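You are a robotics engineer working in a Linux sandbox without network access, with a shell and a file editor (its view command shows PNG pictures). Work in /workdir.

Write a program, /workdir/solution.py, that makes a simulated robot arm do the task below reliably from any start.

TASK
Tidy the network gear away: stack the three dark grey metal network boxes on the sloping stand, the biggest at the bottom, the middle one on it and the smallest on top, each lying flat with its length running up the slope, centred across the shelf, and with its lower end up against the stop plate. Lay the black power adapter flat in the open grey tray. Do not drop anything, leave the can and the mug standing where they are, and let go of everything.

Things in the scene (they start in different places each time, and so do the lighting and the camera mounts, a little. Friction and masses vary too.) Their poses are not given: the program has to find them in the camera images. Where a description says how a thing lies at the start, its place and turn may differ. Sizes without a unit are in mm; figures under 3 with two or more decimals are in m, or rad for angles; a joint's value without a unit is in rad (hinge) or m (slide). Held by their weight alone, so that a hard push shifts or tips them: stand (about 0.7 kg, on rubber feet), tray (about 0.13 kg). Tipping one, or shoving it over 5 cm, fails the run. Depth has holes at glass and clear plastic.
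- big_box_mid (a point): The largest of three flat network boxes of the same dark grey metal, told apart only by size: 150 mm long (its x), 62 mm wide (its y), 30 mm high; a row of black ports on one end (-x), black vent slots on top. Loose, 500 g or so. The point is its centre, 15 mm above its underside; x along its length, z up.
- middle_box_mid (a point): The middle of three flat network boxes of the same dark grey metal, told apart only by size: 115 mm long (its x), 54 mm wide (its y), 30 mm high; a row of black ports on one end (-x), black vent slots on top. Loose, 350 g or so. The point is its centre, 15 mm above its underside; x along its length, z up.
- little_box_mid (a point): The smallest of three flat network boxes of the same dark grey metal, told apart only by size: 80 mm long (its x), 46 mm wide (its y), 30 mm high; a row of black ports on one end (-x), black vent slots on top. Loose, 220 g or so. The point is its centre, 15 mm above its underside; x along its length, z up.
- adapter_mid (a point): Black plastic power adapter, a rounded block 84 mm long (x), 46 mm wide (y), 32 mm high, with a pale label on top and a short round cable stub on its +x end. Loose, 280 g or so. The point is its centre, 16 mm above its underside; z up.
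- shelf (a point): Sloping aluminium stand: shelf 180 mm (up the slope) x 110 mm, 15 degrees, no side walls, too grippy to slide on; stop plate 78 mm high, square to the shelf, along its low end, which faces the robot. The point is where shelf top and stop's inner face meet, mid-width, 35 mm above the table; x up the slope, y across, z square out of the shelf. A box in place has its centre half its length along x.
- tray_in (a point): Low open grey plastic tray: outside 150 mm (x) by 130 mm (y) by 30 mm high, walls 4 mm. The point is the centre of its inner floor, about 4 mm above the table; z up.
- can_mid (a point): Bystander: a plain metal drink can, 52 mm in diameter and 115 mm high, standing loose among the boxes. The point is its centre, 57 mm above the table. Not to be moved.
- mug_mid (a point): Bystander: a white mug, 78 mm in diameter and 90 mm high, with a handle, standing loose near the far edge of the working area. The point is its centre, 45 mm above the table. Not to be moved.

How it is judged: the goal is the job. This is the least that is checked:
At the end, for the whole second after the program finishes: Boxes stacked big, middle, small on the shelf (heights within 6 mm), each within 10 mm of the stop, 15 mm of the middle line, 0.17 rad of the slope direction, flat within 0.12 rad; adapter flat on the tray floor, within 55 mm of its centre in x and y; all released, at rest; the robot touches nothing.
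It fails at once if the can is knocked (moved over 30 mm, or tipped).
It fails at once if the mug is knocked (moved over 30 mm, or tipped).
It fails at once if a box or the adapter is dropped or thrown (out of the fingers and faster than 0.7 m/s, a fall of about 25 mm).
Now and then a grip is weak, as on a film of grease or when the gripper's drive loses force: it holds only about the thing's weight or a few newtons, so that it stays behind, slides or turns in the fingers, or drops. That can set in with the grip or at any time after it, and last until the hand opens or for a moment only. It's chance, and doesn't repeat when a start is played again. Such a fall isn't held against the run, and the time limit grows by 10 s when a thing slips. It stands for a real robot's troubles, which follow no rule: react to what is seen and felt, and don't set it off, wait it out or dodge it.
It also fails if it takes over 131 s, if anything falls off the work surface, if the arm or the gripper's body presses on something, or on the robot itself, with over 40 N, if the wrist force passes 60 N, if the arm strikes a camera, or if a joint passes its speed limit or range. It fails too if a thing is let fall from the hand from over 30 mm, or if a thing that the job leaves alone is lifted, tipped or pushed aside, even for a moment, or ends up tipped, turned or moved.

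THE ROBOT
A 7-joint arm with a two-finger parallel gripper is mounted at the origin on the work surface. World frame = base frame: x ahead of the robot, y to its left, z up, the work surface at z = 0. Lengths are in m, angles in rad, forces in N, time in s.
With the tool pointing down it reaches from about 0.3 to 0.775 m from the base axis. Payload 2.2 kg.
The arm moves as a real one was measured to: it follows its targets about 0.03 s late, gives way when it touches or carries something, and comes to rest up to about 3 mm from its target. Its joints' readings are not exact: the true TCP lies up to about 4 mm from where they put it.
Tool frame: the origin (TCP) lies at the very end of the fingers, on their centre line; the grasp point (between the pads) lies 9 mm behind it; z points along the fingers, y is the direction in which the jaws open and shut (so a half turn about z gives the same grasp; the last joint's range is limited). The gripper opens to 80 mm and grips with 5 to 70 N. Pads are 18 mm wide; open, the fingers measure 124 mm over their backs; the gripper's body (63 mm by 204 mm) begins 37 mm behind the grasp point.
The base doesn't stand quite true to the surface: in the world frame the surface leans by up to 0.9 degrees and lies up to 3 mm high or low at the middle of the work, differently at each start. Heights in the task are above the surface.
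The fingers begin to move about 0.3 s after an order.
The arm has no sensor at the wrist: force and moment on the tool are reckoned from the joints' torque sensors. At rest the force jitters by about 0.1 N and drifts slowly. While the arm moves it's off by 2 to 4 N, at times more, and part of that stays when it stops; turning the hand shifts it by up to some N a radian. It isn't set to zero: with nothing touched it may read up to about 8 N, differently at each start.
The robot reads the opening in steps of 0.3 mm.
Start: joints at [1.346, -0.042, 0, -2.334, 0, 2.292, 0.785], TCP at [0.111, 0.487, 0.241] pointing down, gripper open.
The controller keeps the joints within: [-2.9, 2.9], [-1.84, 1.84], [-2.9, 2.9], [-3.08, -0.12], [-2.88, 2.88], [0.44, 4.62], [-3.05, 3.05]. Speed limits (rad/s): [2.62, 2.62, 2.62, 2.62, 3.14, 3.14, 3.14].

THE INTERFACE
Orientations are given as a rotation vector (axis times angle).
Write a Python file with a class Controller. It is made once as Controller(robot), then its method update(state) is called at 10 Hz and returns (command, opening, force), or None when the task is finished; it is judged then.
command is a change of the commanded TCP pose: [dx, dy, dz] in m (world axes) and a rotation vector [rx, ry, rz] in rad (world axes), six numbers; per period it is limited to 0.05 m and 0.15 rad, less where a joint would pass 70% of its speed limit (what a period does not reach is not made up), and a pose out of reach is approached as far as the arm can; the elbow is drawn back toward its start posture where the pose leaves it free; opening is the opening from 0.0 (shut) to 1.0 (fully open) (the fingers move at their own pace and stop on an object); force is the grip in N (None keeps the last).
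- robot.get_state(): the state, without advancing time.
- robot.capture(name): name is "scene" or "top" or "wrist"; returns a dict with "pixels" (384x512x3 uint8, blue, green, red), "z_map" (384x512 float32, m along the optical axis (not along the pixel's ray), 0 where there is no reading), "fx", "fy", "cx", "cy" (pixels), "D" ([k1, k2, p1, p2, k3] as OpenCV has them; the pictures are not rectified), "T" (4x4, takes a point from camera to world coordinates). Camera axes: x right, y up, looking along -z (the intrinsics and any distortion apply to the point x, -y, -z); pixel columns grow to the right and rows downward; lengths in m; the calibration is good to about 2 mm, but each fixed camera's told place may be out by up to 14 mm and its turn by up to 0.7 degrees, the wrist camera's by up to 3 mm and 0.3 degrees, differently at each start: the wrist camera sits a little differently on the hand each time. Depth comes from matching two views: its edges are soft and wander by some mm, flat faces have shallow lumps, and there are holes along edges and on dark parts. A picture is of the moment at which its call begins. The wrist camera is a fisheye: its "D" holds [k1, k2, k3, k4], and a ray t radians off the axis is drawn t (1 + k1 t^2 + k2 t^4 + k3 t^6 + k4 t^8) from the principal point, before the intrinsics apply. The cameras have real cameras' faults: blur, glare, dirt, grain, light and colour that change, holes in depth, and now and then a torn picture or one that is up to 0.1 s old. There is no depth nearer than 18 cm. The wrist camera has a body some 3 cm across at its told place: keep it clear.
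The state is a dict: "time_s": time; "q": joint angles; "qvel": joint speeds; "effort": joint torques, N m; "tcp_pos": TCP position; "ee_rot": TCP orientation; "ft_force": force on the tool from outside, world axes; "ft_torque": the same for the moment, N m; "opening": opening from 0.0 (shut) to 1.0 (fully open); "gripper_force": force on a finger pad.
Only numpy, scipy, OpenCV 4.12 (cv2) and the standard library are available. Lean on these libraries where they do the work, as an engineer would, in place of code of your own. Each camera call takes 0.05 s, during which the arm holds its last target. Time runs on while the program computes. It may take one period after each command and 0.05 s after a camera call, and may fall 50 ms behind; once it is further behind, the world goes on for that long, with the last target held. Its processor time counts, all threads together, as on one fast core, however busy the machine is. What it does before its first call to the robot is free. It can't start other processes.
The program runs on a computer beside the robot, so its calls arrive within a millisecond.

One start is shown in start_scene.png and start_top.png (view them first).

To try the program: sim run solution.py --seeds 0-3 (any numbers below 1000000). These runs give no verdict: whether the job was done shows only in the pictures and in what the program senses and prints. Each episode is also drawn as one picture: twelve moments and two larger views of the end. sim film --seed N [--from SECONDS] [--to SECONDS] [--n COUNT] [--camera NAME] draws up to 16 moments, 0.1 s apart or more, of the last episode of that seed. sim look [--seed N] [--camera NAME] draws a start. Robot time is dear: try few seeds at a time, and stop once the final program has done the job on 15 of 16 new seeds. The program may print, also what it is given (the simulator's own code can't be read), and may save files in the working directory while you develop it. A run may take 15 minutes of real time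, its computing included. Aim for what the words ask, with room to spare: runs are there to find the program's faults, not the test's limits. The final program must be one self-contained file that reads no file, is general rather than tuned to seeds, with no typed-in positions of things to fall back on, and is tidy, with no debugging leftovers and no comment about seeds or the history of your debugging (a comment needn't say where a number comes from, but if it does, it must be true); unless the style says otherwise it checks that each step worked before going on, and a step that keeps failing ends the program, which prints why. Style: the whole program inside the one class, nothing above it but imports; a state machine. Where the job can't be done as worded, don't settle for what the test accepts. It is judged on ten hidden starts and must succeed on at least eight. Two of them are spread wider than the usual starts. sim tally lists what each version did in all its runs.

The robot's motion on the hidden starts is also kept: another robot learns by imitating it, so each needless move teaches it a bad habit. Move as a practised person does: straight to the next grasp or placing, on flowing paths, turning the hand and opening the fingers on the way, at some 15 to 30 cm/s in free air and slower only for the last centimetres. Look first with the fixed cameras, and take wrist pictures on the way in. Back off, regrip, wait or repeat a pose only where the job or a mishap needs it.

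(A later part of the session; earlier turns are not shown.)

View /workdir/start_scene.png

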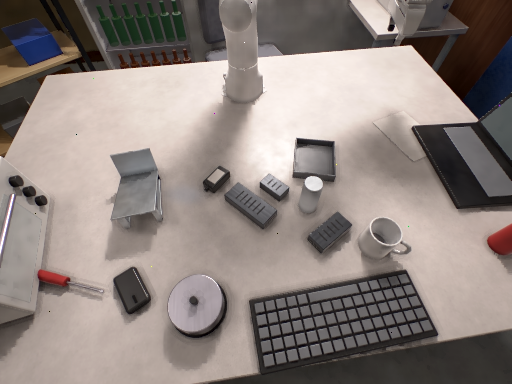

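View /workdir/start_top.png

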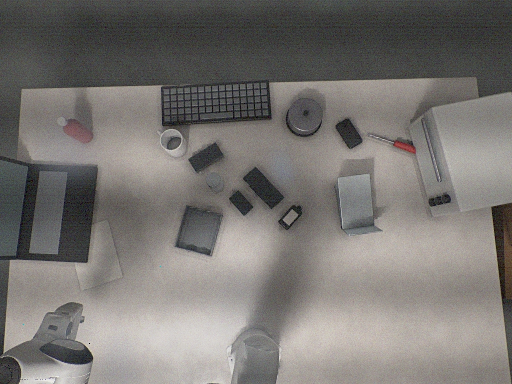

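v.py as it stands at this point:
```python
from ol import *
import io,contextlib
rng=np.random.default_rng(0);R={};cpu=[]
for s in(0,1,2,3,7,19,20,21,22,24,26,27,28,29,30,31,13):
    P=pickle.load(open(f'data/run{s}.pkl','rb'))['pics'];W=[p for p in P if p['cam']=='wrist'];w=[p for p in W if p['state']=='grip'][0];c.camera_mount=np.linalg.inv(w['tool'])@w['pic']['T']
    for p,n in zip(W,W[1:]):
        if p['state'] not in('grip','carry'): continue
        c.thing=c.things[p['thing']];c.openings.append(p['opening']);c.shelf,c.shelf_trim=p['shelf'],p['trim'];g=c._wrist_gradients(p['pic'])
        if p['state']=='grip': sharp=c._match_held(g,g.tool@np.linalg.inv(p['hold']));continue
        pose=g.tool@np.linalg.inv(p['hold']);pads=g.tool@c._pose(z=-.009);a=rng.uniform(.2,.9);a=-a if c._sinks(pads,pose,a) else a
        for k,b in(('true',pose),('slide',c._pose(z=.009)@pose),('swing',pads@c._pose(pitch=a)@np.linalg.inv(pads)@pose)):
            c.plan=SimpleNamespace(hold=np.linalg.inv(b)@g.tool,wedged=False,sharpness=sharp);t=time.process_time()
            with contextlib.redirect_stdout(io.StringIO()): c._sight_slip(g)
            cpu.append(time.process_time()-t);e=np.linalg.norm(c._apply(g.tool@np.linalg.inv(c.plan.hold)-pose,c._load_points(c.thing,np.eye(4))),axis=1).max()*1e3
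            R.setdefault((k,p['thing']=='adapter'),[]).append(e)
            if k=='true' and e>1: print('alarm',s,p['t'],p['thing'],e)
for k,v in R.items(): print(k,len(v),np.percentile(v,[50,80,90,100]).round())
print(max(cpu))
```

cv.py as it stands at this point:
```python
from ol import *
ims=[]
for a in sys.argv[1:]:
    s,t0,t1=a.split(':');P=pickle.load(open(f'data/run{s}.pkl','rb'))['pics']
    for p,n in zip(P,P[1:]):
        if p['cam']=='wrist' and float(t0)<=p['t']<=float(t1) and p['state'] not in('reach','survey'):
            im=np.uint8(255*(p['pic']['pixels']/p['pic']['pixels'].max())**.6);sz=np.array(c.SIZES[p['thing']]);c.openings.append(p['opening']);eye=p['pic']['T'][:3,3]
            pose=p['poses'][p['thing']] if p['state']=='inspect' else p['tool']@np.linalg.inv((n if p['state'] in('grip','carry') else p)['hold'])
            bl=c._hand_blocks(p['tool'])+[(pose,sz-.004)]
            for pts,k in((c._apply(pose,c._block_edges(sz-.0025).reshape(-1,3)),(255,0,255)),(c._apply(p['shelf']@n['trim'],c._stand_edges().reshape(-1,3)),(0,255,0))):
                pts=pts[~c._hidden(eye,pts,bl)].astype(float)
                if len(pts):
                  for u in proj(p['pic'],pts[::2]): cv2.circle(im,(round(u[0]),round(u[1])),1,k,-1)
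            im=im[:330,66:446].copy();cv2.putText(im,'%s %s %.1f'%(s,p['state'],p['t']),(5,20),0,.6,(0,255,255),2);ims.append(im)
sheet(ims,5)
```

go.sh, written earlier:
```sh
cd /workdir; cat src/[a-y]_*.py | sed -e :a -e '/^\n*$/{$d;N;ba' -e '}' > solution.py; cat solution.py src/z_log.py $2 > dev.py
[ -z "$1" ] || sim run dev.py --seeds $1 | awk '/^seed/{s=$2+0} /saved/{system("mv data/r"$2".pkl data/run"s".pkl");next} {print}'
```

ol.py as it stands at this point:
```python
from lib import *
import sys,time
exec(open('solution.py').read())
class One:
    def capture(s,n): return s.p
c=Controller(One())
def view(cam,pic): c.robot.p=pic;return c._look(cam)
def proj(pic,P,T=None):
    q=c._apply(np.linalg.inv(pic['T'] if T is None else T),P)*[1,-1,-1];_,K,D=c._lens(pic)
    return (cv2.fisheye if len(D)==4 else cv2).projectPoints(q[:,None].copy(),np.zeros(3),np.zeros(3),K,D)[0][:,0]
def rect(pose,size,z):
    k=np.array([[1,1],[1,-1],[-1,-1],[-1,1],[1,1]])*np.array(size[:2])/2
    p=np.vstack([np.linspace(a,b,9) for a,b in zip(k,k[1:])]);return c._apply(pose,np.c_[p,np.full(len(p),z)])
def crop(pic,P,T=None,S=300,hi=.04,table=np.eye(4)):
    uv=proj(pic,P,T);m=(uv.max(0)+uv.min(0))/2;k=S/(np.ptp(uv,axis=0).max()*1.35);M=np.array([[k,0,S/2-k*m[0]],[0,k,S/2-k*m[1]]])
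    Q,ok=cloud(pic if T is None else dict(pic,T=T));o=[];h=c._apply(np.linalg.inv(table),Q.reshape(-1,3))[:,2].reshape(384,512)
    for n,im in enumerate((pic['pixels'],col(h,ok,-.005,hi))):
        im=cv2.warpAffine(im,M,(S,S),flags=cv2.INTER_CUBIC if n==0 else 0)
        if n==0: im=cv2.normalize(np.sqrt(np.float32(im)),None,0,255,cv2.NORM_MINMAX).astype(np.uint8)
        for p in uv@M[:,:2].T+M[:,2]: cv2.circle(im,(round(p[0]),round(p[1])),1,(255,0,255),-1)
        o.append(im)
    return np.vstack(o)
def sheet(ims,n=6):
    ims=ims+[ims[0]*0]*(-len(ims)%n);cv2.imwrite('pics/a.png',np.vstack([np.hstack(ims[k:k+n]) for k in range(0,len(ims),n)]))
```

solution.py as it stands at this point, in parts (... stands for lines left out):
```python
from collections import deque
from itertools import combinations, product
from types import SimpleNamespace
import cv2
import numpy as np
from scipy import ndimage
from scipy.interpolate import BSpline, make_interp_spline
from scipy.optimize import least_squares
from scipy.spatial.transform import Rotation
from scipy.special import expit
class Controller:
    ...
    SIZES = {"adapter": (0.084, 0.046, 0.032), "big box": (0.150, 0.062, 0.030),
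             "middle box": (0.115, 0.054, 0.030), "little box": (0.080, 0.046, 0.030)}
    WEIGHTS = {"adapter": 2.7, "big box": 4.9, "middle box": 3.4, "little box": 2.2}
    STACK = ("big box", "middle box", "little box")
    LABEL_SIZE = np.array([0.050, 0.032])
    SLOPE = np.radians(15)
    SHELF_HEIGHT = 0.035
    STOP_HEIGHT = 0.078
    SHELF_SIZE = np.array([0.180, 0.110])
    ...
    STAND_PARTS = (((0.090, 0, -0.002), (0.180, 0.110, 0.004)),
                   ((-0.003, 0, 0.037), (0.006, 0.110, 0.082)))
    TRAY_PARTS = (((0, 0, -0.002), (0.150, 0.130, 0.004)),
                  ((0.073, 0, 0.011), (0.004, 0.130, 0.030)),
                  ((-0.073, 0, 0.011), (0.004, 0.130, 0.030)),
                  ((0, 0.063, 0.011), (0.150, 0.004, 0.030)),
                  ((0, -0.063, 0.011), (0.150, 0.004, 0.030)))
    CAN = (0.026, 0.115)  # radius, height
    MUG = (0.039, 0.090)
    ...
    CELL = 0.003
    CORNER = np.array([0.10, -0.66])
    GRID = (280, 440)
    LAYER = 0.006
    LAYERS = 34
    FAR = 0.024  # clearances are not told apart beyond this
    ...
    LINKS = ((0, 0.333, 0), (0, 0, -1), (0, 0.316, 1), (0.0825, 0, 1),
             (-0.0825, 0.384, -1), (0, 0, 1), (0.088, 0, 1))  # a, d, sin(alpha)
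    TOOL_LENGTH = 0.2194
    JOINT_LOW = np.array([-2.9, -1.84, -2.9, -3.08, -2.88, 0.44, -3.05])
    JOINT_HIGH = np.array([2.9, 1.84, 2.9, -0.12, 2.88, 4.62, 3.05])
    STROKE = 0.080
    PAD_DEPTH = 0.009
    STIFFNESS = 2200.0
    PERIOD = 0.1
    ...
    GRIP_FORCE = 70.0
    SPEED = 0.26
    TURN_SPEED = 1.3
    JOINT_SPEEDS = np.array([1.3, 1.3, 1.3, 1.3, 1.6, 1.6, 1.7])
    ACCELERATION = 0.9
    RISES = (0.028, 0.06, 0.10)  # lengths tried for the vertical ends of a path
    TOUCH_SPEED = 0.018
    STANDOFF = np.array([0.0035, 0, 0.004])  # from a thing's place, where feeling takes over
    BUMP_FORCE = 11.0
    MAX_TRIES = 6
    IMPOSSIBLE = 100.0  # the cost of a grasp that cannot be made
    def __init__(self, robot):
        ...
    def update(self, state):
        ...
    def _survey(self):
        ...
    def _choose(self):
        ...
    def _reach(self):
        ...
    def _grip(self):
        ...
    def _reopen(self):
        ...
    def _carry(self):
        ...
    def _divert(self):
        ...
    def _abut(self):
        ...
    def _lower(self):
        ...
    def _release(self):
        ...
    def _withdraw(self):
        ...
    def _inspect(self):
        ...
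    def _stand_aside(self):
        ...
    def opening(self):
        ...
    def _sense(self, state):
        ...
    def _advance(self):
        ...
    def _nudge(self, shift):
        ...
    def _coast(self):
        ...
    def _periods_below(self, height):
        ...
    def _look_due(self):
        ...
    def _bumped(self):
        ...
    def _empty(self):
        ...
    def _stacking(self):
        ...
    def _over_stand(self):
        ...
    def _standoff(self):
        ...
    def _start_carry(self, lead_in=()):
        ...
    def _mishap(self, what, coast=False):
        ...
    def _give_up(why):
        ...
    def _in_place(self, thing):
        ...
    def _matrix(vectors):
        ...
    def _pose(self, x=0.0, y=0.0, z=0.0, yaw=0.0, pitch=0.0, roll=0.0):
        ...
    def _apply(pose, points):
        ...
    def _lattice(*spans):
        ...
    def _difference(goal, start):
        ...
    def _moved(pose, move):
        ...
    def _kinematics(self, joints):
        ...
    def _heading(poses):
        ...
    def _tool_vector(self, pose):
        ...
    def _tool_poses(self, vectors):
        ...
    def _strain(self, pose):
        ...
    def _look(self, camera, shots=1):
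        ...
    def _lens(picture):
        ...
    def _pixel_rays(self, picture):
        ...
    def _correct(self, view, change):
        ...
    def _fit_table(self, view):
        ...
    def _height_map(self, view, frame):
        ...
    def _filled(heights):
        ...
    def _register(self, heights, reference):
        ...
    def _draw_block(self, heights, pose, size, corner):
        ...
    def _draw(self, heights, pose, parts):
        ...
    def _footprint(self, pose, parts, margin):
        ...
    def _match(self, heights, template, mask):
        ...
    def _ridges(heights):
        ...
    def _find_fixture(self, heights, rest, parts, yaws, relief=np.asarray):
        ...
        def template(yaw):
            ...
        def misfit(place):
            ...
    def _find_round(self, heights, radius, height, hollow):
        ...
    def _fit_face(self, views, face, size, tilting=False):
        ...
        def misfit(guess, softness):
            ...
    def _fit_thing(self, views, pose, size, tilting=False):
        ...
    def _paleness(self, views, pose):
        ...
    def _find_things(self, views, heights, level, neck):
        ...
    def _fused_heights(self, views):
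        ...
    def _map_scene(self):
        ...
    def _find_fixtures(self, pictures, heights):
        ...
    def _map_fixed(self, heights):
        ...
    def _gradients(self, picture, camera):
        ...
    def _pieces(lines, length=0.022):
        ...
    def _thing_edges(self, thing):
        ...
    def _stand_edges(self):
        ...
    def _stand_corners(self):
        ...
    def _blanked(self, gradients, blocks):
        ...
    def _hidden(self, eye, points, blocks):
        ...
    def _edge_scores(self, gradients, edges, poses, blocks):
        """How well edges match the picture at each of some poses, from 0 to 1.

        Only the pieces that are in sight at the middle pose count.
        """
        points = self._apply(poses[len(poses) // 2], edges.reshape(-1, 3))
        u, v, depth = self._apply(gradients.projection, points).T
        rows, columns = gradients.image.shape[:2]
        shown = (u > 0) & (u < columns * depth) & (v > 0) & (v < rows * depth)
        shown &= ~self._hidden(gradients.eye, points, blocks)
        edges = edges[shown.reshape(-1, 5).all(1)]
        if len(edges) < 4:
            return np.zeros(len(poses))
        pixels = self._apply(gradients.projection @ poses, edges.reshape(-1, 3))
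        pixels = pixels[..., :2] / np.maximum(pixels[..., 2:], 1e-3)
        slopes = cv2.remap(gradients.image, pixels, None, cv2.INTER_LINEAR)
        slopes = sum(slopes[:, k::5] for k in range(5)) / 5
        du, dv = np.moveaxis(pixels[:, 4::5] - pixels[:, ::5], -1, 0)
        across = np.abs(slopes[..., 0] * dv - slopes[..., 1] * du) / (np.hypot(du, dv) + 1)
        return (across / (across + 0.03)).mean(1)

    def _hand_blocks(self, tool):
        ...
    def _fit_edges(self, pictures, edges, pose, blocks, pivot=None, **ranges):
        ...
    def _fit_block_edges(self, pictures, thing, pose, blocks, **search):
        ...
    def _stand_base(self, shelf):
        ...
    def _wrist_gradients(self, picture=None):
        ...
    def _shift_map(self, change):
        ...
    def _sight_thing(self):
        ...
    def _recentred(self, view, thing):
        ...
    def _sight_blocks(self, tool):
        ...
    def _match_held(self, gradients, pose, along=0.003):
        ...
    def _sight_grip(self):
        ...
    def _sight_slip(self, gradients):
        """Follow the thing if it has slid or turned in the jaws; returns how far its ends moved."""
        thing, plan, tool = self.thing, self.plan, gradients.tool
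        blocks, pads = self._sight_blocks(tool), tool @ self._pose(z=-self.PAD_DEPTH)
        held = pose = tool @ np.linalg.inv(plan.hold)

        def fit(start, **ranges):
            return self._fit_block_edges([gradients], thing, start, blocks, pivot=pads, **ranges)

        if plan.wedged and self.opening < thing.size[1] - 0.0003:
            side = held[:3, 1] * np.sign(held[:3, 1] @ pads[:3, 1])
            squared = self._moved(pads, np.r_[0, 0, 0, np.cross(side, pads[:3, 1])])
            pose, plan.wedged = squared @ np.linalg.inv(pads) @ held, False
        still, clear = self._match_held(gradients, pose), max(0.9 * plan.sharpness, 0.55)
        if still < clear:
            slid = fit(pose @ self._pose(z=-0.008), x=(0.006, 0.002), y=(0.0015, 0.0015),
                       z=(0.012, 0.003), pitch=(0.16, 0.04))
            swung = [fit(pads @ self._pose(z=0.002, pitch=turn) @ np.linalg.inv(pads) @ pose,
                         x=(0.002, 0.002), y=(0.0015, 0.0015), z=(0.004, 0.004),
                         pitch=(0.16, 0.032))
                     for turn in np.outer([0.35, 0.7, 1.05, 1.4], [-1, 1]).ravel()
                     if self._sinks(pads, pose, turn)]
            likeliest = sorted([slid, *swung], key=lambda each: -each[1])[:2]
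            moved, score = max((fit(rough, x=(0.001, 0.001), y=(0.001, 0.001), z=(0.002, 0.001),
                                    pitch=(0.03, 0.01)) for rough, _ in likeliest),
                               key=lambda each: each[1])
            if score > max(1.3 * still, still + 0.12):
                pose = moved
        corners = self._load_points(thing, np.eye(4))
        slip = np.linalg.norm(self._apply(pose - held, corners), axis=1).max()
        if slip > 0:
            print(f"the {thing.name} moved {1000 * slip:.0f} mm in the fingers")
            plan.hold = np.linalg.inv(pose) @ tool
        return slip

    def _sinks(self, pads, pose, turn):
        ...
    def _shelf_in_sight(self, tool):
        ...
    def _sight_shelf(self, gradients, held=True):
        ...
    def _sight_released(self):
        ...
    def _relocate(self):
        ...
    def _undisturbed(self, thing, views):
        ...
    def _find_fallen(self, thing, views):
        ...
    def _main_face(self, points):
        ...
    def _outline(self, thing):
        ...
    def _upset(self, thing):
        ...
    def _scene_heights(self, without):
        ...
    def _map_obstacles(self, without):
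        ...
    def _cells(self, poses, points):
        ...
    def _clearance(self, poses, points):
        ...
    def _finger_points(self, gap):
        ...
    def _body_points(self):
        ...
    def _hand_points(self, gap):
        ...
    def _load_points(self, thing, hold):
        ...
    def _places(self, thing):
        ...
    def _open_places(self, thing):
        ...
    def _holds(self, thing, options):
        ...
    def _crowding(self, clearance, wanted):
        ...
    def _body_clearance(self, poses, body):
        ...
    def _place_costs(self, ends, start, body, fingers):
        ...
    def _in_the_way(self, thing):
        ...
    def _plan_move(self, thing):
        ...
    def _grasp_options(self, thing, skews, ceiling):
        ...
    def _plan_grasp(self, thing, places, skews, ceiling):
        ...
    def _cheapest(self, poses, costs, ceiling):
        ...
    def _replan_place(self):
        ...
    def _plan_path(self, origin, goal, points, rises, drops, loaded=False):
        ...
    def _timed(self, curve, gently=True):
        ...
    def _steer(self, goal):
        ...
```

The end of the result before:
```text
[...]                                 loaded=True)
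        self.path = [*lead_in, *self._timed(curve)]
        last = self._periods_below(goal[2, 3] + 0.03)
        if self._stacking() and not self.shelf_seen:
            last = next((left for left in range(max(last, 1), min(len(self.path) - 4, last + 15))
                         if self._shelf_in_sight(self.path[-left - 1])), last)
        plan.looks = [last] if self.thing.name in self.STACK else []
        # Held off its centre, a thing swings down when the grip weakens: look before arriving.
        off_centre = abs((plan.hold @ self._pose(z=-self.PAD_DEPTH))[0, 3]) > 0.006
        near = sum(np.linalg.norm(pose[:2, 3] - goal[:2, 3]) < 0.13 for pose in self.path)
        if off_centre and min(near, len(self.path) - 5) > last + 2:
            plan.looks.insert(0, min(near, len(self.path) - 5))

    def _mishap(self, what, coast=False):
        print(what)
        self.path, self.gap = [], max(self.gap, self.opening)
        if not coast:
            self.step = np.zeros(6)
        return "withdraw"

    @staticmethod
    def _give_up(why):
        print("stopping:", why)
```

```bash
cd /workdir; cp solution.py keep.py; sed -i "s/exec(open('solution.py').read())/import os;exec(open(os.environ.get('SOL','solution.py')).read())/" ol.py; export OMP_NUM_THREADS=1 OPENBLAS_NUM_THREADS=1
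for k in 0.06 0.12 0.25; do sed "s/across + 0.03/across + $k/; s/if still < clear/if True/; s/max(1.3 \* still, still + 0.12)/max(1.4 * still, still + 0.1)/" keep.py > k$k.py; SOL=k$k.py python3 v.py > k$k.txt & done; wait; tail -n 20 k0*.txt; rm k0*; python3 cv.py 28:3:10 26:3:8 24:3:8
```

View /workdir/pics/a.png

```text
==> k0.06.txt <==
alarm 27 26.3167 little box 52.14311726780764
alarm 28 7.7417 adapter 77.84368746761957
('true', True) 8 [ 0.  0. 23. 78.]
('slide', True) 8 [9. 9. 9. 9.]
('swing', True) 8 [30. 61. 68. 78.]
('true', False) 72 [ 0.  0.  0. 52.]
('slide', False) 72 [ 9.  9.  9. 23.]
('swing', False) 72 [  5.  16.  39. 125.]
0.066628554

==> k0.12.txt <==
alarm 27 26.3167 little box 52.14311726780764
('true', True) 8 [0. 0. 0. 0.]
('slide', True) 8 [9. 9. 9. 9.]
('swing', True) 8 [ 9. 40. 64. 79.]
('true', False) 72 [ 0.  0.  0. 52.]
('slide', False) 72 [ 9.  9.  9. 23.]
('swing', False) 72 [  5.  18.  39. 125.]
0.05000695199999994

==> k0.25.txt <==
alarm 27 26.3167 little box 52.14311726780764
('true', True) 8 [0. 0. 0. 0.]
('slide', True) 8 [9. 9. 9. 9.]
('swing', True) 8 [16. 45. 52. 58.]
('true', False) 72 [ 0.  0.  0. 52.]
('slide', False) 72 [ 9.  9.  9. 21.]
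('swing', False) 72 [  5.  27.  39. 122.]
0.05130504899999977
Traceback (most recent call last):
  File "/workdir/cv.py", line 10, in <module>
    for pts,k in((c._apply(pose,c._block_edges(sz-.0025).reshape(-1,3)),(255,0,255)),(c._apply(p['shelf']@n['trim'],c._stand_edges().reshape(-1,3)),(0,255,0))):
                                ^^^^^^^^^^^^^^
AttributeError: 'Controller' object has no attribute '_block_edges'. Did you mean: '_fit_block_edges'?
```

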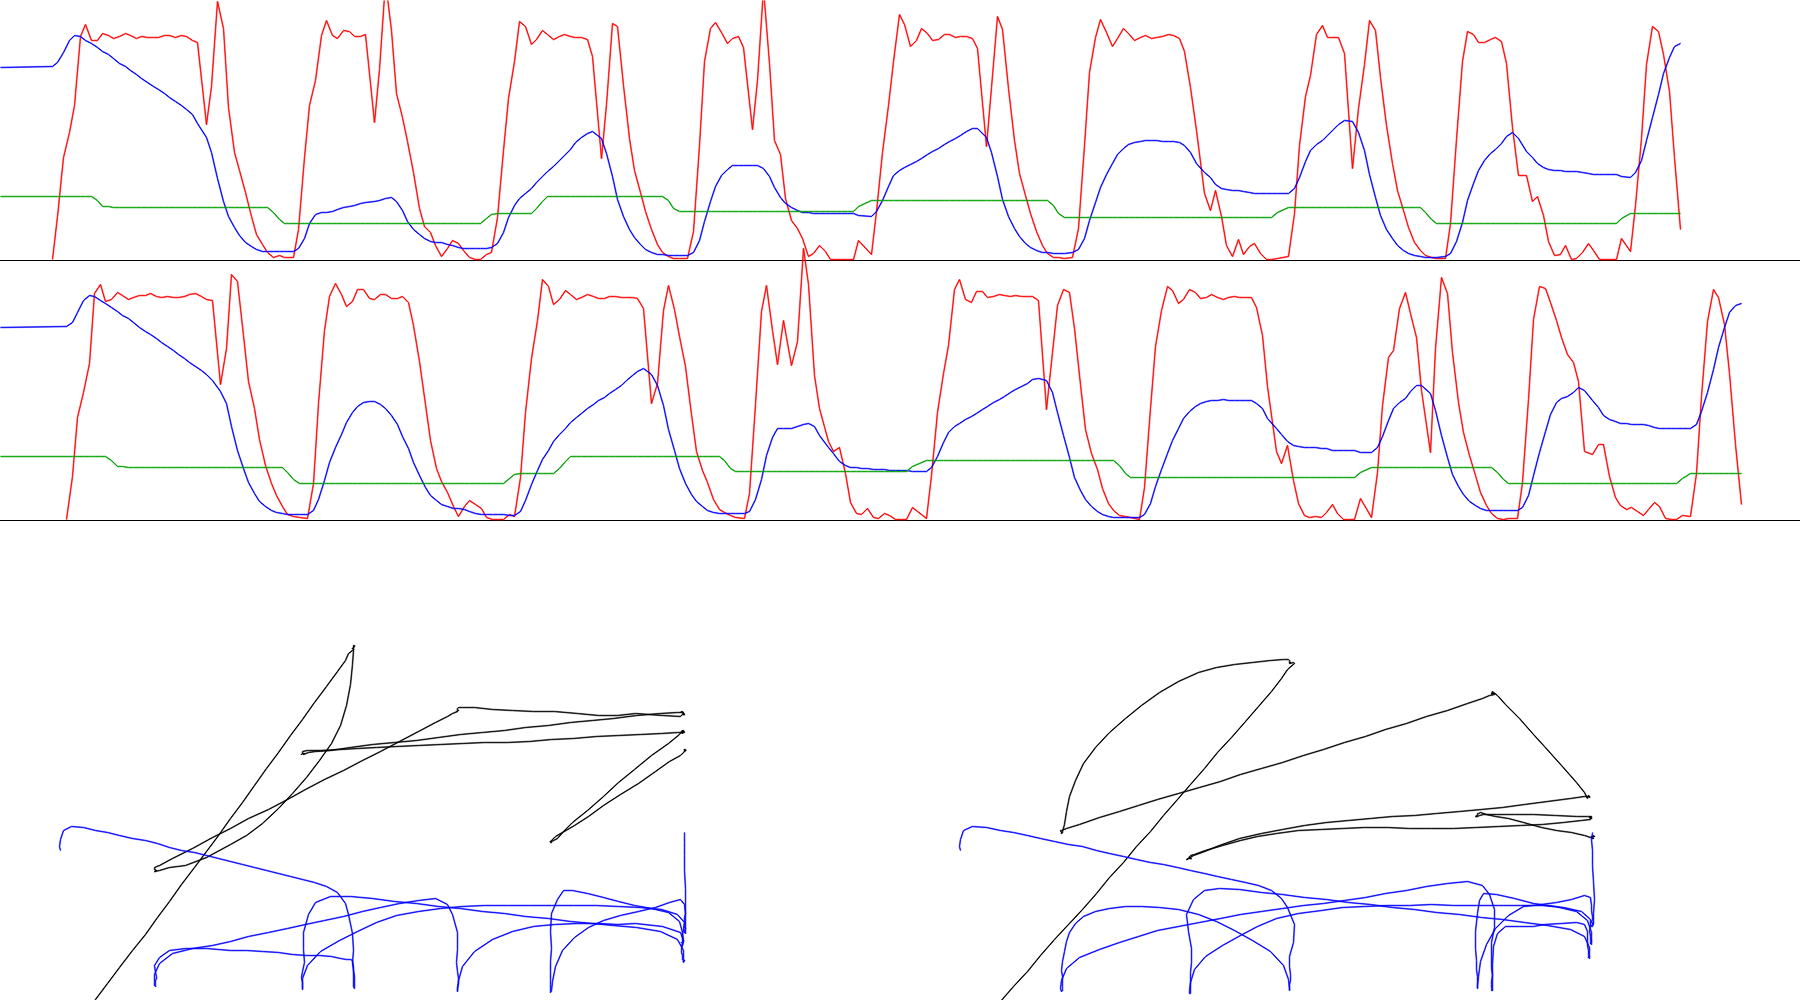

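```bash
cd /workdir && bash go.sh; wc -l solution.py src/*; sed -n 1,560p solution.py
```

```bash
cd /workdir && sed -n 560,1060p solution.py
```

```bash
cd /workdir && sed -n 1060,1540p solution.py; cat v.py; cat go.sh
```

```text
  1535 solution.py
    79 src/a_head.py
   356 src/b_states.py
    90 src/c_geom.py
   342 src/d_see.py
    92 src/d_see2.py
   261 src/d_see3.py
   316 src/e_plan.py
    55 src/z_log.py
  3126 total
from collections import deque
from itertools import combinations, product
from types import SimpleNamespace

import cv2
import numpy as np
from scipy import ndimage
from scipy.interpolate import BSpline, make_interp_spline
from scipy.optimize import least_squares
from scipy.spatial.transform import Rotation
from scipy.special import expit


class Controller:
    """Stacks three network boxes on a sloping stand and lays an adapter in a tray.

    States, for each thing in turn:
        survey -> choose -> reach -> grip -> carry -> abut -> lower -> release -> choose
    and at the end choose -> withdraw -> inspect -> done. A weak grip leads to reopen, a thing
    that shifts in the fingers to divert, and any other mishap through withdraw and inspect
    back to choose.

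    Poses are 4x4 matrices in the world frame. Height maps are kept in the map frame,
    whose xy plane is the table top.
    """

    # The things, in m and rad.
    SIZES = {"adapter": (0.084, 0.046, 0.032), "big box": (0.150, 0.062, 0.030),
             "middle box": (0.115, 0.054, 0.030), "little box": (0.080, 0.046, 0.030)}
    WEIGHTS = {"adapter": 2.7, "big box": 4.9, "middle box": 3.4, "little box": 2.2}
    STACK = ("big box", "middle box", "little box")
    LABEL_SIZE = np.array([0.050, 0.032])
    SLOPE = np.radians(15)
    SHELF_HEIGHT = 0.035
    STOP_HEIGHT = 0.078
    SHELF_SIZE = np.array([0.180, 0.110])
    # Blocks as (centre, size) in the shelf's and the tray's frame.
    STAND_PARTS = (((0.090, 0, -0.002), (0.180, 0.110, 0.004)),
                   ((-0.003, 0, 0.037), (0.006, 0.110, 0.082)))
    TRAY_PARTS = (((0, 0, -0.002), (0.150, 0.130, 0.004)),
                  ((0.073, 0, 0.011), (0.004, 0.130, 0.030)),
                  ((-0.073, 0, 0.011), (0.004, 0.130, 0.030)),
                  ((0, 0.063, 0.011), (0.150, 0.004, 0.030)),
                  ((0, -0.063, 0.011), (0.150, 0.004, 0.030)))
    CAN = (0.026, 0.115)  # radius, height
    MUG = (0.039, 0.090)

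    # The height map.
    CELL = 0.003
    CORNER = np.array([0.10, -0.66])
    GRID = (280, 440)
    LAYER = 0.006
    LAYERS = 34
    FAR = 0.024  # clearances are not told apart beyond this

    # The robot.
    LINKS = ((0, 0.333, 0), (0, 0, -1), (0, 0.316, 1), (0.0825, 0, 1),
             (-0.0825, 0.384, -1), (0, 0, 1), (0.088, 0, 1))  # a, d, sin(alpha)
    TOOL_LENGTH = 0.2194
    JOINT_LOW = np.array([-2.9, -1.84, -2.9, -3.08, -2.88, 0.44, -3.05])
    JOINT_HIGH = np.array([2.9, 1.84, 2.9, -0.12, 2.88, 4.62, 3.05])
    STROKE = 0.080
    PAD_DEPTH = 0.009
    STIFFNESS = 2200.0
    PERIOD = 0.1

    # The manner of working.
    GRIP_FORCE = 70.0
    SPEED = 0.26
    TURN_SPEED = 1.3
    JOINT_SPEEDS = np.array([1.3, 1.3, 1.3, 1.3, 1.6, 1.6, 1.7])
    ACCELERATION = 0.9
    RISES = (0.028, 0.06, 0.10)  # lengths tried for the vertical ends of a path
    TOUCH_SPEED = 0.018
    STANDOFF = np.array([0.0035, 0, 0.004])  # from a thing's place, where feeling takes over
    BUMP_FORCE = 11.0
    MAX_TRIES = 6
    IMPOSSIBLE = 100.0  # the cost of a grasp that cannot be made

    def __init__(self, robot):
        self.robot = robot
        self.things = {name: SimpleNamespace(name=name, size=np.array(size), pose=None, tries=0,
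                                             weight=self.WEIGHTS[name], placed=False)
                       for name, size in self.SIZES.items()}
        self.state, self.ticks = "survey", 0
        # What has been seen.
        self.rays, self.corrections = {}, {}
        self.table = self.shelf = self.tray = None
        self.shelf_trim = np.eye(4)  # from the shelf on the map to the shelf the hand meets
        self.shelf_seen = False
        self.fixed = self.bystanders = self.distances = None
        # The robot, as sensed and as commanded.
        self.joints = self.rest_joints = self.tool = self.camera_mount = None
        self.openings, self.forces, self.lags = deque(maxlen=2), deque(maxlen=6), deque(maxlen=4)
        self.pad_force = 0.0
        self.target, self.path, self.step, self.gap = None, [], np.zeros(6), self.STROKE
        self.delay = 0.0  # the part of a period by which slowing has put the path back
        # The move in hand.
        self.thing = self.plan = None

    def update(self, state):
        self._sense(state)
        self.ticks += 1
        while following := getattr(self, "_" + self.state)():
            self.state, self.ticks = following, 0
            if following == "done":
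                return None
        self._advance()
        return self.step, self.gap / self.STROKE, self.GRIP_FORCE

    # ------------------------------------------------------------------ states
    # Each returns the next state, which starts in the same period, or None to stay.

    def _survey(self):
        """Find everything before moving."""
        missing = self._map_scene()
        if not missing:
            self.camera_mount = np.linalg.inv(self.tool) @ self.robot.capture("wrist")["T"]
            return "choose"
        return self._give_up("cannot find the " + ", ".join(missing)) if self.ticks > 3 else None

    def _choose(self):
        """Settle on the next thing, its grasp and its place, and plan the way in."""
        due = [self.things[name] for name in self.STACK if not self.things[name].placed][:1]
        if not self.things["adapter"].placed:
            due.insert(0, self.things["adapter"])
        if not due:
            return "withdraw"
        plans = []
        for thing in due:
            plans.append(self._plan_move(thing))
            if plans[0].cost < 14:
                break
        plan = min(plans, key=lambda each: each.cost)
        self.plan, self.thing = plan, plan.thing
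        if plan.cost >= self.IMPOSSIBLE:
            return self._give_up(f"there is no room to grip the {self.thing.name}")
        self.thing.tries += 1
        if self.thing.tries > self.MAX_TRIES:
            return self._give_up(f"the {self.thing.name} failed {self.MAX_TRIES} times")
        if self.thing is not plans[-1].thing:
            self._map_obstacles(self.thing)

        grasp = self.thing.pose @ plan.hold
        drop = np.clip(0.215 - grasp[2, :3] @ self.camera_mount[:3, 3], 0.11, 0.19)
        rises = [0.001] if self.target[2, 3] > 0.2 else self.RISES
        self.path = self._timed(self._plan_path(self.target, grasp, self._hand_points(plan.gap),
                                                rises, [drop]))
        left = self._periods_below(grasp[2, 3] + drop + 0.015)
        plan.looks = [left + 1, left, left - 1]
        return "reach"

    def _reach(self):
        """Go to the grasp, correcting it from wrist pictures on the way in."""
        thing, plan = self.thing, self.plan
        if self.ticks > 4 and self._bumped():
            return self._mishap(f"met something on the way to the {thing.name}")
        if self.ticks == 5:
            self.gap = plan.gap
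        if self._look_due():
            if self._sight_thing():
                plan.looks = []
                self._steer(thing.pose @ plan.hold)
            elif not plan.looks:
                return self._mishap(f"the {thing.name} is not where it was", coast=True)
        # The fingers start late, so they are told to close just before the hand arrives.
        if len(self.path) <= 3:
            self.gap = 0.0
        return None if self.path else "grip"

    def _grip(self):
        """Check that the jaws have closed firmly on the thing, and plan the way to its place."""
        thing, plan = self.thing, self.plan
        firm = self.pad_force > 0.5 * self.GRIP_FORCE
        closed = np.ptp(self.openings) < 0.001 and self.opening < plan.gap - 0.003
        if not (closed or firm and self.opening < thing.size[1]) and self.ticks < 14:
            return None
        if not (firm and thing.size[1] - 0.004 < self.opening < plan.width + 0.004):
            print(f"no firm grip on the {thing.name}")
            return "reopen"
        self._sight_grip()
        self._start_carry()
        return "carry"

    def _reopen(self):
        """Open a bad grip; close again if the thing is between the jaws, else look for it."""
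        thing, plan = self.thing, self.plan
        if self.ticks == 0:
            plan.between = thing.size[1] - 0.002 < self.opening < plan.width + 0.002
            self.gap = plan.gap
        if self.opening < plan.gap - 0.002 and self.ticks < 14:
            return None
        if not plan.between or thing.tries >= self.MAX_TRIES:
            return "withdraw"
        thing.tries += 1
        self.gap = 0.0
        return "grip"

    def _carry(self):
        """Take the thing to just short of its place, watching for it to slip."""
        thing, plan = self.thing, self.plan
        if self._empty():
            return self._mishap(f"the {thing.name} slipped out", coast=True)
        if self.ticks > 5 and self._bumped():
            if np.linalg.norm(self._difference(plan.place @ plan.hold, self.tool)[:3]) < 0.012:
                return "release"
            print(f"the {thing.name} met something")
            self._sight_slip(self._wrist_gradients())
            self.path, self.step = [], np.zeros(6)
            plan.parking = True
            return "divert"
        if self._look_due():
            gradients = self._wrist_gradients()
            slipped = self._sight_slip(gradients)
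            if not plan.looks and self._stacking():
                self._sight_shelf(gradients)
            if slipped > 0.02:
                return "divert"
            self._steer(self._standoff())
        if self.path:
            return None
        plan.free_force = np.median(list(self.forces)[-3:], axis=0)
        return "abut" if self._stacking() else "lower"

    def _divert(self):
        """Plan afresh for a thing that has shifted in the fingers, to its place or to the table."""
        self.plan.diversions += 1
        if self.plan.diversions > self.MAX_TRIES or not self._replan_place():
            return self._give_up(f"there is no way to put the {self.thing.name} down")
        self._start_carry(self._coast())
        self.forces.clear()
        return "carry"

    def _abut(self):
        """Move the box down the slope until it is felt, or known, to touch the stop plate."""
        if self._empty():
            return "release"
        up_slope = (self.shelf @ self.shelf_trim)[:3, 0]
        beyond = self._difference(self.plan.place @ self.plan.hold, self.target)[:3] @ up_slope
        pressure = (self.forces[-1] - self.plan.free_force) @ up_slope
        left = (0.0015 if self.shelf_seen else 0.008) - beyond
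        if left < 0.0002 or pressure > (2.5 if beyond > -0.001 else 4):
            return "lower"
        self._nudge(-up_slope * min(self.TOUCH_SPEED * self.PERIOD, left))
        return None

    def _lower(self):
        """Lower the thing until its weight is borne."""
        if self._empty():
            return "release"
        up = (self.shelf if self._stacking() else self.table)[:3, 2]
        beyond = self._difference(self.plan.place @ self.plan.hold, self.tool)[:3] @ up
        if (self.forces[-1] - self.plan.free_force) @ up > max(self.thing.weight, 3.5):
            if self._stacking():
                error = np.clip(beyond, -0.004, 0.004) / (1 + self.STACK.index(self.thing.name))
                self.shelf_trim = self.shelf_trim @ self._pose(z=-error)
            return "release"
        if beyond > 0.02:
            return self._give_up(f"nothing bears the {self.thing.name} at its place")
        self._nudge(-up * self.TOUCH_SPEED * self.PERIOD)
        return None

    def _release(self):
        """Let go, and check how the thing lies."""
        thing, plan = self.thing, self.plan
        if self.ticks == 0:
            self.path, self.gap = [], min(plan.width + 0.012, self.STROKE)
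            plan.dropped = self._empty()
        if self.opening < self.gap - 0.008:
            return self._give_up("the gripper does not open") if self.ticks > 20 else None
        thing.pose = self.tool @ np.linalg.inv(plan.hold)
        if plan.dropped or plan.parking or self._stacking() and not self._sight_released():
            return "withdraw"
        thing.placed = self._in_place(thing)
        return "choose" if thing.placed else self._mishap(f"the {thing.name} lies askew")

    def _withdraw(self):
        """Rise clear, to where the wrist camera has depth."""
        if self.ticks == 0:
            lead_in = self._coast()
            start = self._tool_vector(lead_in[-1] if lead_in else self.target)
            height = max(start[2] + 0.02, 0.27 if self._over_stand() else 0.22)
            end = np.r_[start[:2], height, np.clip(start[3:5], -0.2, 0.2), start[5]]
            end[:2] *= min(0.70 / np.linalg.norm(end[:2]), 1)
            middle = np.r_[start[:2], 0.2 * start[2] + 0.8 * end[2], start[3:]]
            polygon = [start, (start + middle) / 2, middle, end]
            self.path = lead_in + self._timed(BSpline([0, 0, 0, 0.5, 1, 1, 1], polygon, 2),
                                              gently=False)
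        return None if self.path else "inspect"

    def _inspect(self):
        """Find the things again, after a mishap or at the end, and see which are in place."""
        missing = self._relocate()
        if missing:
            if self.ticks < 3:
                return None
            if self.plan.stood_aside:
                return self._give_up("cannot find the " + ", ".join(missing))
            return "stand_aside"
        return "done" if all(thing.placed for thing in self.things.values()) else "choose"

    def _stand_aside(self):
        """Swing the arm out of the fixed cameras' sight of the place it was over."""
        if self.ticks == 0:
            self.plan.stood_aside = True
            swings = np.linspace(0, -np.copysign(0.6, self.target[1, 3]), 20)
            arc = [self._tool_vector(self._pose(z=0.1 * abs(swing), yaw=swing) @ self.target)
                   for swing in swings]
            self.path = self._timed(make_interp_spline(np.linspace(0, 1, 20), arc), gently=False)
        return None if self.path else "inspect"

    # ------------------------------------------------------------------ sensing and moving

    @property
    def opening(self):
        return self.openings[-1]

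    def _sense(self, state):
        self.joints = np.array(state["q"])
        self.tool = self._moved(np.eye(4), np.r_[state["tcp_pos"], state["ee_rot"]])
        self.openings.append(state["opening"] * self.STROKE)
        self.forces.append(np.array(state["ft_force"]))
        self.pad_force = state["gripper_force"]
        if self.target is None:
            self.target, self.rest_joints = self.tool, self.joints
        # A lasting offset with no force behind it is a step that the arm has cut short.
        self.lags.append(self._difference(self.tool, self.target) + 0.3 * self.step)
        if len(self.lags) == self.lags.maxlen and np.ptp(self.forces, axis=0).max() < 6:
            lasting = np.median([np.min(self.lags, 0), np.max(self.lags, 0), np.zeros(6)], axis=0)
            usual = [0.002, 0.002, 0.003, 0.02, 0.02, 0.02] + 0.15 * np.linalg.norm(self.step[:3])
            if len(self.path) > 1 and (np.abs(lasting) > usual).any():
                self.target = self._moved(self.target, lasting)
                self.lags.clear()

    def _advance(self):
        """Take the next step of the path, slowing down where a joint would run too fast."""
        self.step = np.zeros(6)
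        if not self.path:
            return
        step = self._difference(self.path[0], self.target)
        rates = np.linalg.lstsq(self._kinematics(self.joints)[1], step, rcond=None)[0] / self.PERIOD
        excess = max(np.abs(rates / self.JOINT_SPEEDS).max(), np.linalg.norm(step[:3]) / 0.04,
                     np.linalg.norm(step[3:]) / 0.148)
        if excess > 1:
            extra, self.delay = divmod(self.delay + 1 - 1 / excess, 1)
            slowed = [self._moved(a, self._difference(b, a) / excess)
                      for a, b in zip([self.target] + self.path, self.path)]
            self.path = (slowed if extra else slowed[:-1]) + self.path[-1:]
        goal = self.path.pop(0)
        self.step, self.target = self._difference(goal, self.target), goal

    def _nudge(self, shift):
        self.path = [self._moved(self.target, np.r_[shift, 0, 0, 0])]

    def _coast(self):
        """Poses that bring the present motion gently to rest."""
        if np.linalg.norm(self.step[:3]) < 0.012:
            return []
        return [self._moved(self.target, share * self.step) for share in (0.65, 0.95)]

    def _periods_below(self, height):
        """For how many periods at its end the path stays under a height."""
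        above = [k for k, pose in enumerate(self.path) if pose[2, 3] > height]
        return len(self.path) - 1 - max(above, default=0)

    def _look_due(self):
        """Whether the path has come to one of the points at which a picture was planned."""
        due = bool(self.plan.looks) and len(self.path) <= self.plan.looks[0]
        if due:
            self.plan.looks.pop(0)
        return due

    def _bumped(self):
        return np.linalg.norm(self.forces[-1] - np.median(self.forces, axis=0)) > self.BUMP_FORCE

    def _empty(self):
        return self.opening < self.thing.size[1] - 0.006

    def _stacking(self):
        return self.thing.name in self.STACK and not self.plan.parking

    def _over_stand(self):
        return np.linalg.norm((self.target - self._stand_base(self.shelf))[:2, 3]) < 0.16

    def _standoff(self):
        """The tool pose just short of the place, allowing for the arm's sag under the load."""
        shift = np.array([0, 0, self.thing.weight / self.STIFFNESS])
        shift += self.shelf[:3, :3] @ self.STANDOFF if self._stacking() else [0, 0, 0.006]
        return self._moved(self.plan.place @ self.plan.hold, np.r_[shift, 0, 0, 0])

    def _start_carry(self, lead_in=()):
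        """Plan the path to the place, and where on it to check the grip."""
        plan, goal = self.plan, self._standoff()
        points = np.vstack([self._hand_points(self.opening),
                            self._load_points(self.thing, plan.hold)])
        rises = (0.001, *self.RISES) if lead_in else self.RISES
        curve = self._plan_path([self.target, *lead_in][-1], goal, points, rises, self.RISES,
                                loaded=True)
        self.path = [*lead_in, *self._timed(curve)]
        last = self._periods_below(goal[2, 3] + 0.03)
        if self._stacking() and not self.shelf_seen:
            last = next((left for left in range(max(last, 1), min(len(self.path) - 4, last + 15))
                         if self._shelf_in_sight(self.path[-left - 1])), last)
        plan.looks = [last] if self.thing.name in self.STACK else []
        # Held off its centre, a thing swings down when the grip weakens: look before arriving.
        off_centre = abs((plan.hold @ self._pose(z=-self.PAD_DEPTH))[0, 3]) > 0.006
        near = sum(np.linalg.norm(pose[:2, 3] - goal[:2, 3]) < 0.13 for pose in self.path)
        if off_centre and min(near, len(self.path) - 5) > last + 2:
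            plan.looks.insert(0, min(near, len(self.path) - 5))

    def _mishap(self, what, coast=False):
        print(what)
        self.path, self.gap = [], max(self.gap, self.opening)
        if not coast:
            self.step = np.zeros(6)
        return "withdraw"

    @staticmethod
    def _give_up(why):
        print("stopping:", why)
        return "done"

    def _in_place(self, thing):
        if self._upset(thing):
            return False
        if thing.name == "adapter":
            local = np.linalg.inv(self.tray @ self._pose(z=thing.size[2] / 2)) @ thing.pose
            limits, straight = (0.045, 0.04, 0.010), True
        else:
            local = np.linalg.inv(self._places(thing)[0][0]) @ thing.pose
            local[0, 3] += 0.004  # no box can be in the stop plate, so only a gap counts
            limits, straight = (0.011, 0.010, 0.010), abs(local[1, 0]) < 0.12
        return bool(straight and (np.abs(local[:3, 3]) < limits).all()
                    and local[2, 2] > np.cos(0.1))

    # ------------------------------------------------------------------ geometry

    @staticmethod
    def _matrix(vectors):
        """Pose matrices from rows of x, y, z, yaw, pitch, roll."""
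        vectors = np.asarray(vectors, float)
        poses = np.tile(np.eye(4), vectors.shape[:-1] + (1, 1))
        poses[..., :3, :3] = Rotation.from_euler("ZYX", vectors[..., 3:]).as_matrix()
        poses[..., :3, 3] = vectors[..., :3]
        return poses

    def _pose(self, x=0.0, y=0.0, z=0.0, yaw=0.0, pitch=0.0, roll=0.0):
        return self._matrix([x, y, z, yaw, pitch, roll])

    @staticmethod
    def _apply(pose, points):
        """Points taken through one pose or through each of a stack of poses."""
        pose = pose.astype(points.dtype)
        return points @ np.swapaxes(pose[..., :3, :3], -1, -2).copy() + pose[..., None, :3, 3]

    @staticmethod
    def _lattice(*spans):
        """Grid of points; each span is (first, last, count)."""
        axes = np.meshgrid(*(np.linspace(*span) for span in spans), indexing="ij")
        return np.stack(axes, -1).reshape(-1, len(spans))

    @staticmethod
    def _difference(goal, start):
        """The move from one pose to another, as a shift and a rotation vector."""
        turn = Rotation.from_matrix(goal[:3, :3] @ start[:3, :3].T)
        return np.r_[goal[:3, 3] - start[:3, 3], turn.as_rotvec()]

    @staticmethod
    def _moved(pose, move):
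        moved = pose.copy()
        moved[:3, :3] = Rotation.from_rotvec(move[3:]).as_matrix() @ pose[:3, :3]
        moved[:3, 3] += move[:3]
        return moved

    def _kinematics(self, joints):
        """The tool's pose, its Jacobian and the wrist's height."""
        frames, frame = [], np.eye(4)
        for (a, d, sin_a), c, s in zip(self.LINKS, np.cos(joints), np.sin(joints)):
            cos_a = 1 - abs(sin_a)
            frame = frame @ [[c, -s, 0, a], [s * cos_a, c * cos_a, -sin_a, -d * sin_a],
                             [s * sin_a, c * sin_a, cos_a, d * cos_a], [0, 0, 0, 1]]
            frames.append(frame[:3])
        _, _, axes, origins = np.moveaxis(frames, -1, 0)
        tool = frame @ self._pose(z=self.TOOL_LENGTH, yaw=-np.pi / 4)
        return tool, np.c_[np.cross(axes, tool[:3, 3] - origins), axes].T, origins[5, 2]

    @staticmethod
    def _heading(poses):
        """The tool's turn about its own axis, wound as the last joint would have it."""
        least = np.arctan2(poses[..., 1, 3], poses[..., 0, 3]) - 0.75 * np.pi
        turn = np.arctan2(poses[..., 1, 0] + poses[..., 0, 1], poses[..., 0, 0] - poses[..., 1, 1])
        return least + (turn - least) % (2 * np.pi)

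    def _tool_vector(self, pose):
        """A tool pose fit for interpolating: x, y, z, tilt about world x and y, heading."""
        heading = self._heading(pose)
        tilt = self._difference(pose, self._pose(yaw=heading, roll=np.pi))[3:5]
        return np.r_[pose[:3, 3], tilt, heading]

    def _tool_poses(self, vectors):
        """Tool poses from rows of tool vectors."""
        poses = self._matrix(np.c_[vectors[:, [0, 1, 2, 5]], [(0, np.pi)] * len(vectors)])
        tilts = Rotation.from_rotvec(vectors[:, 3:] * [1, 1, 0]).as_matrix()
        poses[:, :3, :3] = tilts @ poses[:, :3, :3]
        return poses

    def _strain(self, pose):
        """Cost of the arm's posture at a tool pose: a straightened wrist swings the elbow."""
        joints = self.rest_joints.copy()
        joints[0] = np.arctan2(pose[1, 3], pose[0, 3])
        joints[6] = joints[0] + np.pi / 4 - self._heading(pose)
        winding = abs(joints[6])
        for _ in range(15):
            tool, jacobian, wrist_height = self._kinematics(joints)
            error = self._difference(pose, tool)
            if np.linalg.norm(error) < 1e-3:
                room = np.minimum(joints - self.JOINT_LOW, self.JOINT_HIGH - joints)
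                winding = max(winding, abs(joints[6]))
                if room.min() > 0.15 and winding < 2.65 and joints[3] < -0.7 and wrist_height > 0.15:
                    return 4 * max(joints[5] - 2.85, 0) + 6 * max(winding - 2.1, 0)
                break
            jacobian[:, 2] = 0
            joints += np.clip(np.linalg.lstsq(jacobian, error, rcond=1e-3)[0], -0.5, 0.5)
        return self.IMPOSSIBLE

    # ------------------------------------------------------------------ seeing

    def _look(self, camera, shots=1):
        """A view: the camera's pose, its picture, and its depth points with their brightness."""
        pictures = [self.robot.capture(camera) for _ in range(shots)]
        picture = pictures[-1]
        if camera not in self.rays:
            self.rays[camera] = self._pixel_rays(picture)
        depth = picture["z_map"]
        if shots == 3:
            depths = np.stack([each["z_map"] for each in pictures])
            median = depths.sum(0) - depths.max(0) - depths.min(0)
            depth = np.where(median > 0.1, median, depths.max(0))
        valid = np.flatnonzero(depth)
        pose = self.corrections.get(camera, np.eye(4)) @ picture["T"]
        points = self.rays[camera].take(valid, 0) * depth.take(valid)[:, None]
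        grey = cv2.cvtColor(picture["pixels"], cv2.COLOR_BGR2GRAY)
        return SimpleNamespace(camera=camera, pose=pose, points=self._apply(pose, points),
                               grey=grey.take(valid), picture=picture)

    @staticmethod
    def _lens(picture):
        """The OpenCV module for a picture's kind of lens, its camera matrix and its distortion."""
        matrix = [[picture["fx"], 0, picture["cx"]], [0, picture["fy"], picture["cy"]], [0, 0, 1]]
        model = cv2.fisheye if len(picture["D"]) == 4 else cv2
        return model, np.array(matrix), np.asarray(picture["D"], float)

    def _pixel_rays(self, picture):
        rows, columns = np.indices(picture["z_map"].shape, np.float32)
        pixels = np.dstack([columns, rows]).reshape(-1, 1, 2)
        model, lens, distortion = self._lens(picture)
        x, y = model.undistortPoints(pixels, lens, distortion).reshape(-1, 2).T
        return np.stack([x, -y, -np.ones_like(x)], 1)

    def _correct(self, view, change):
```

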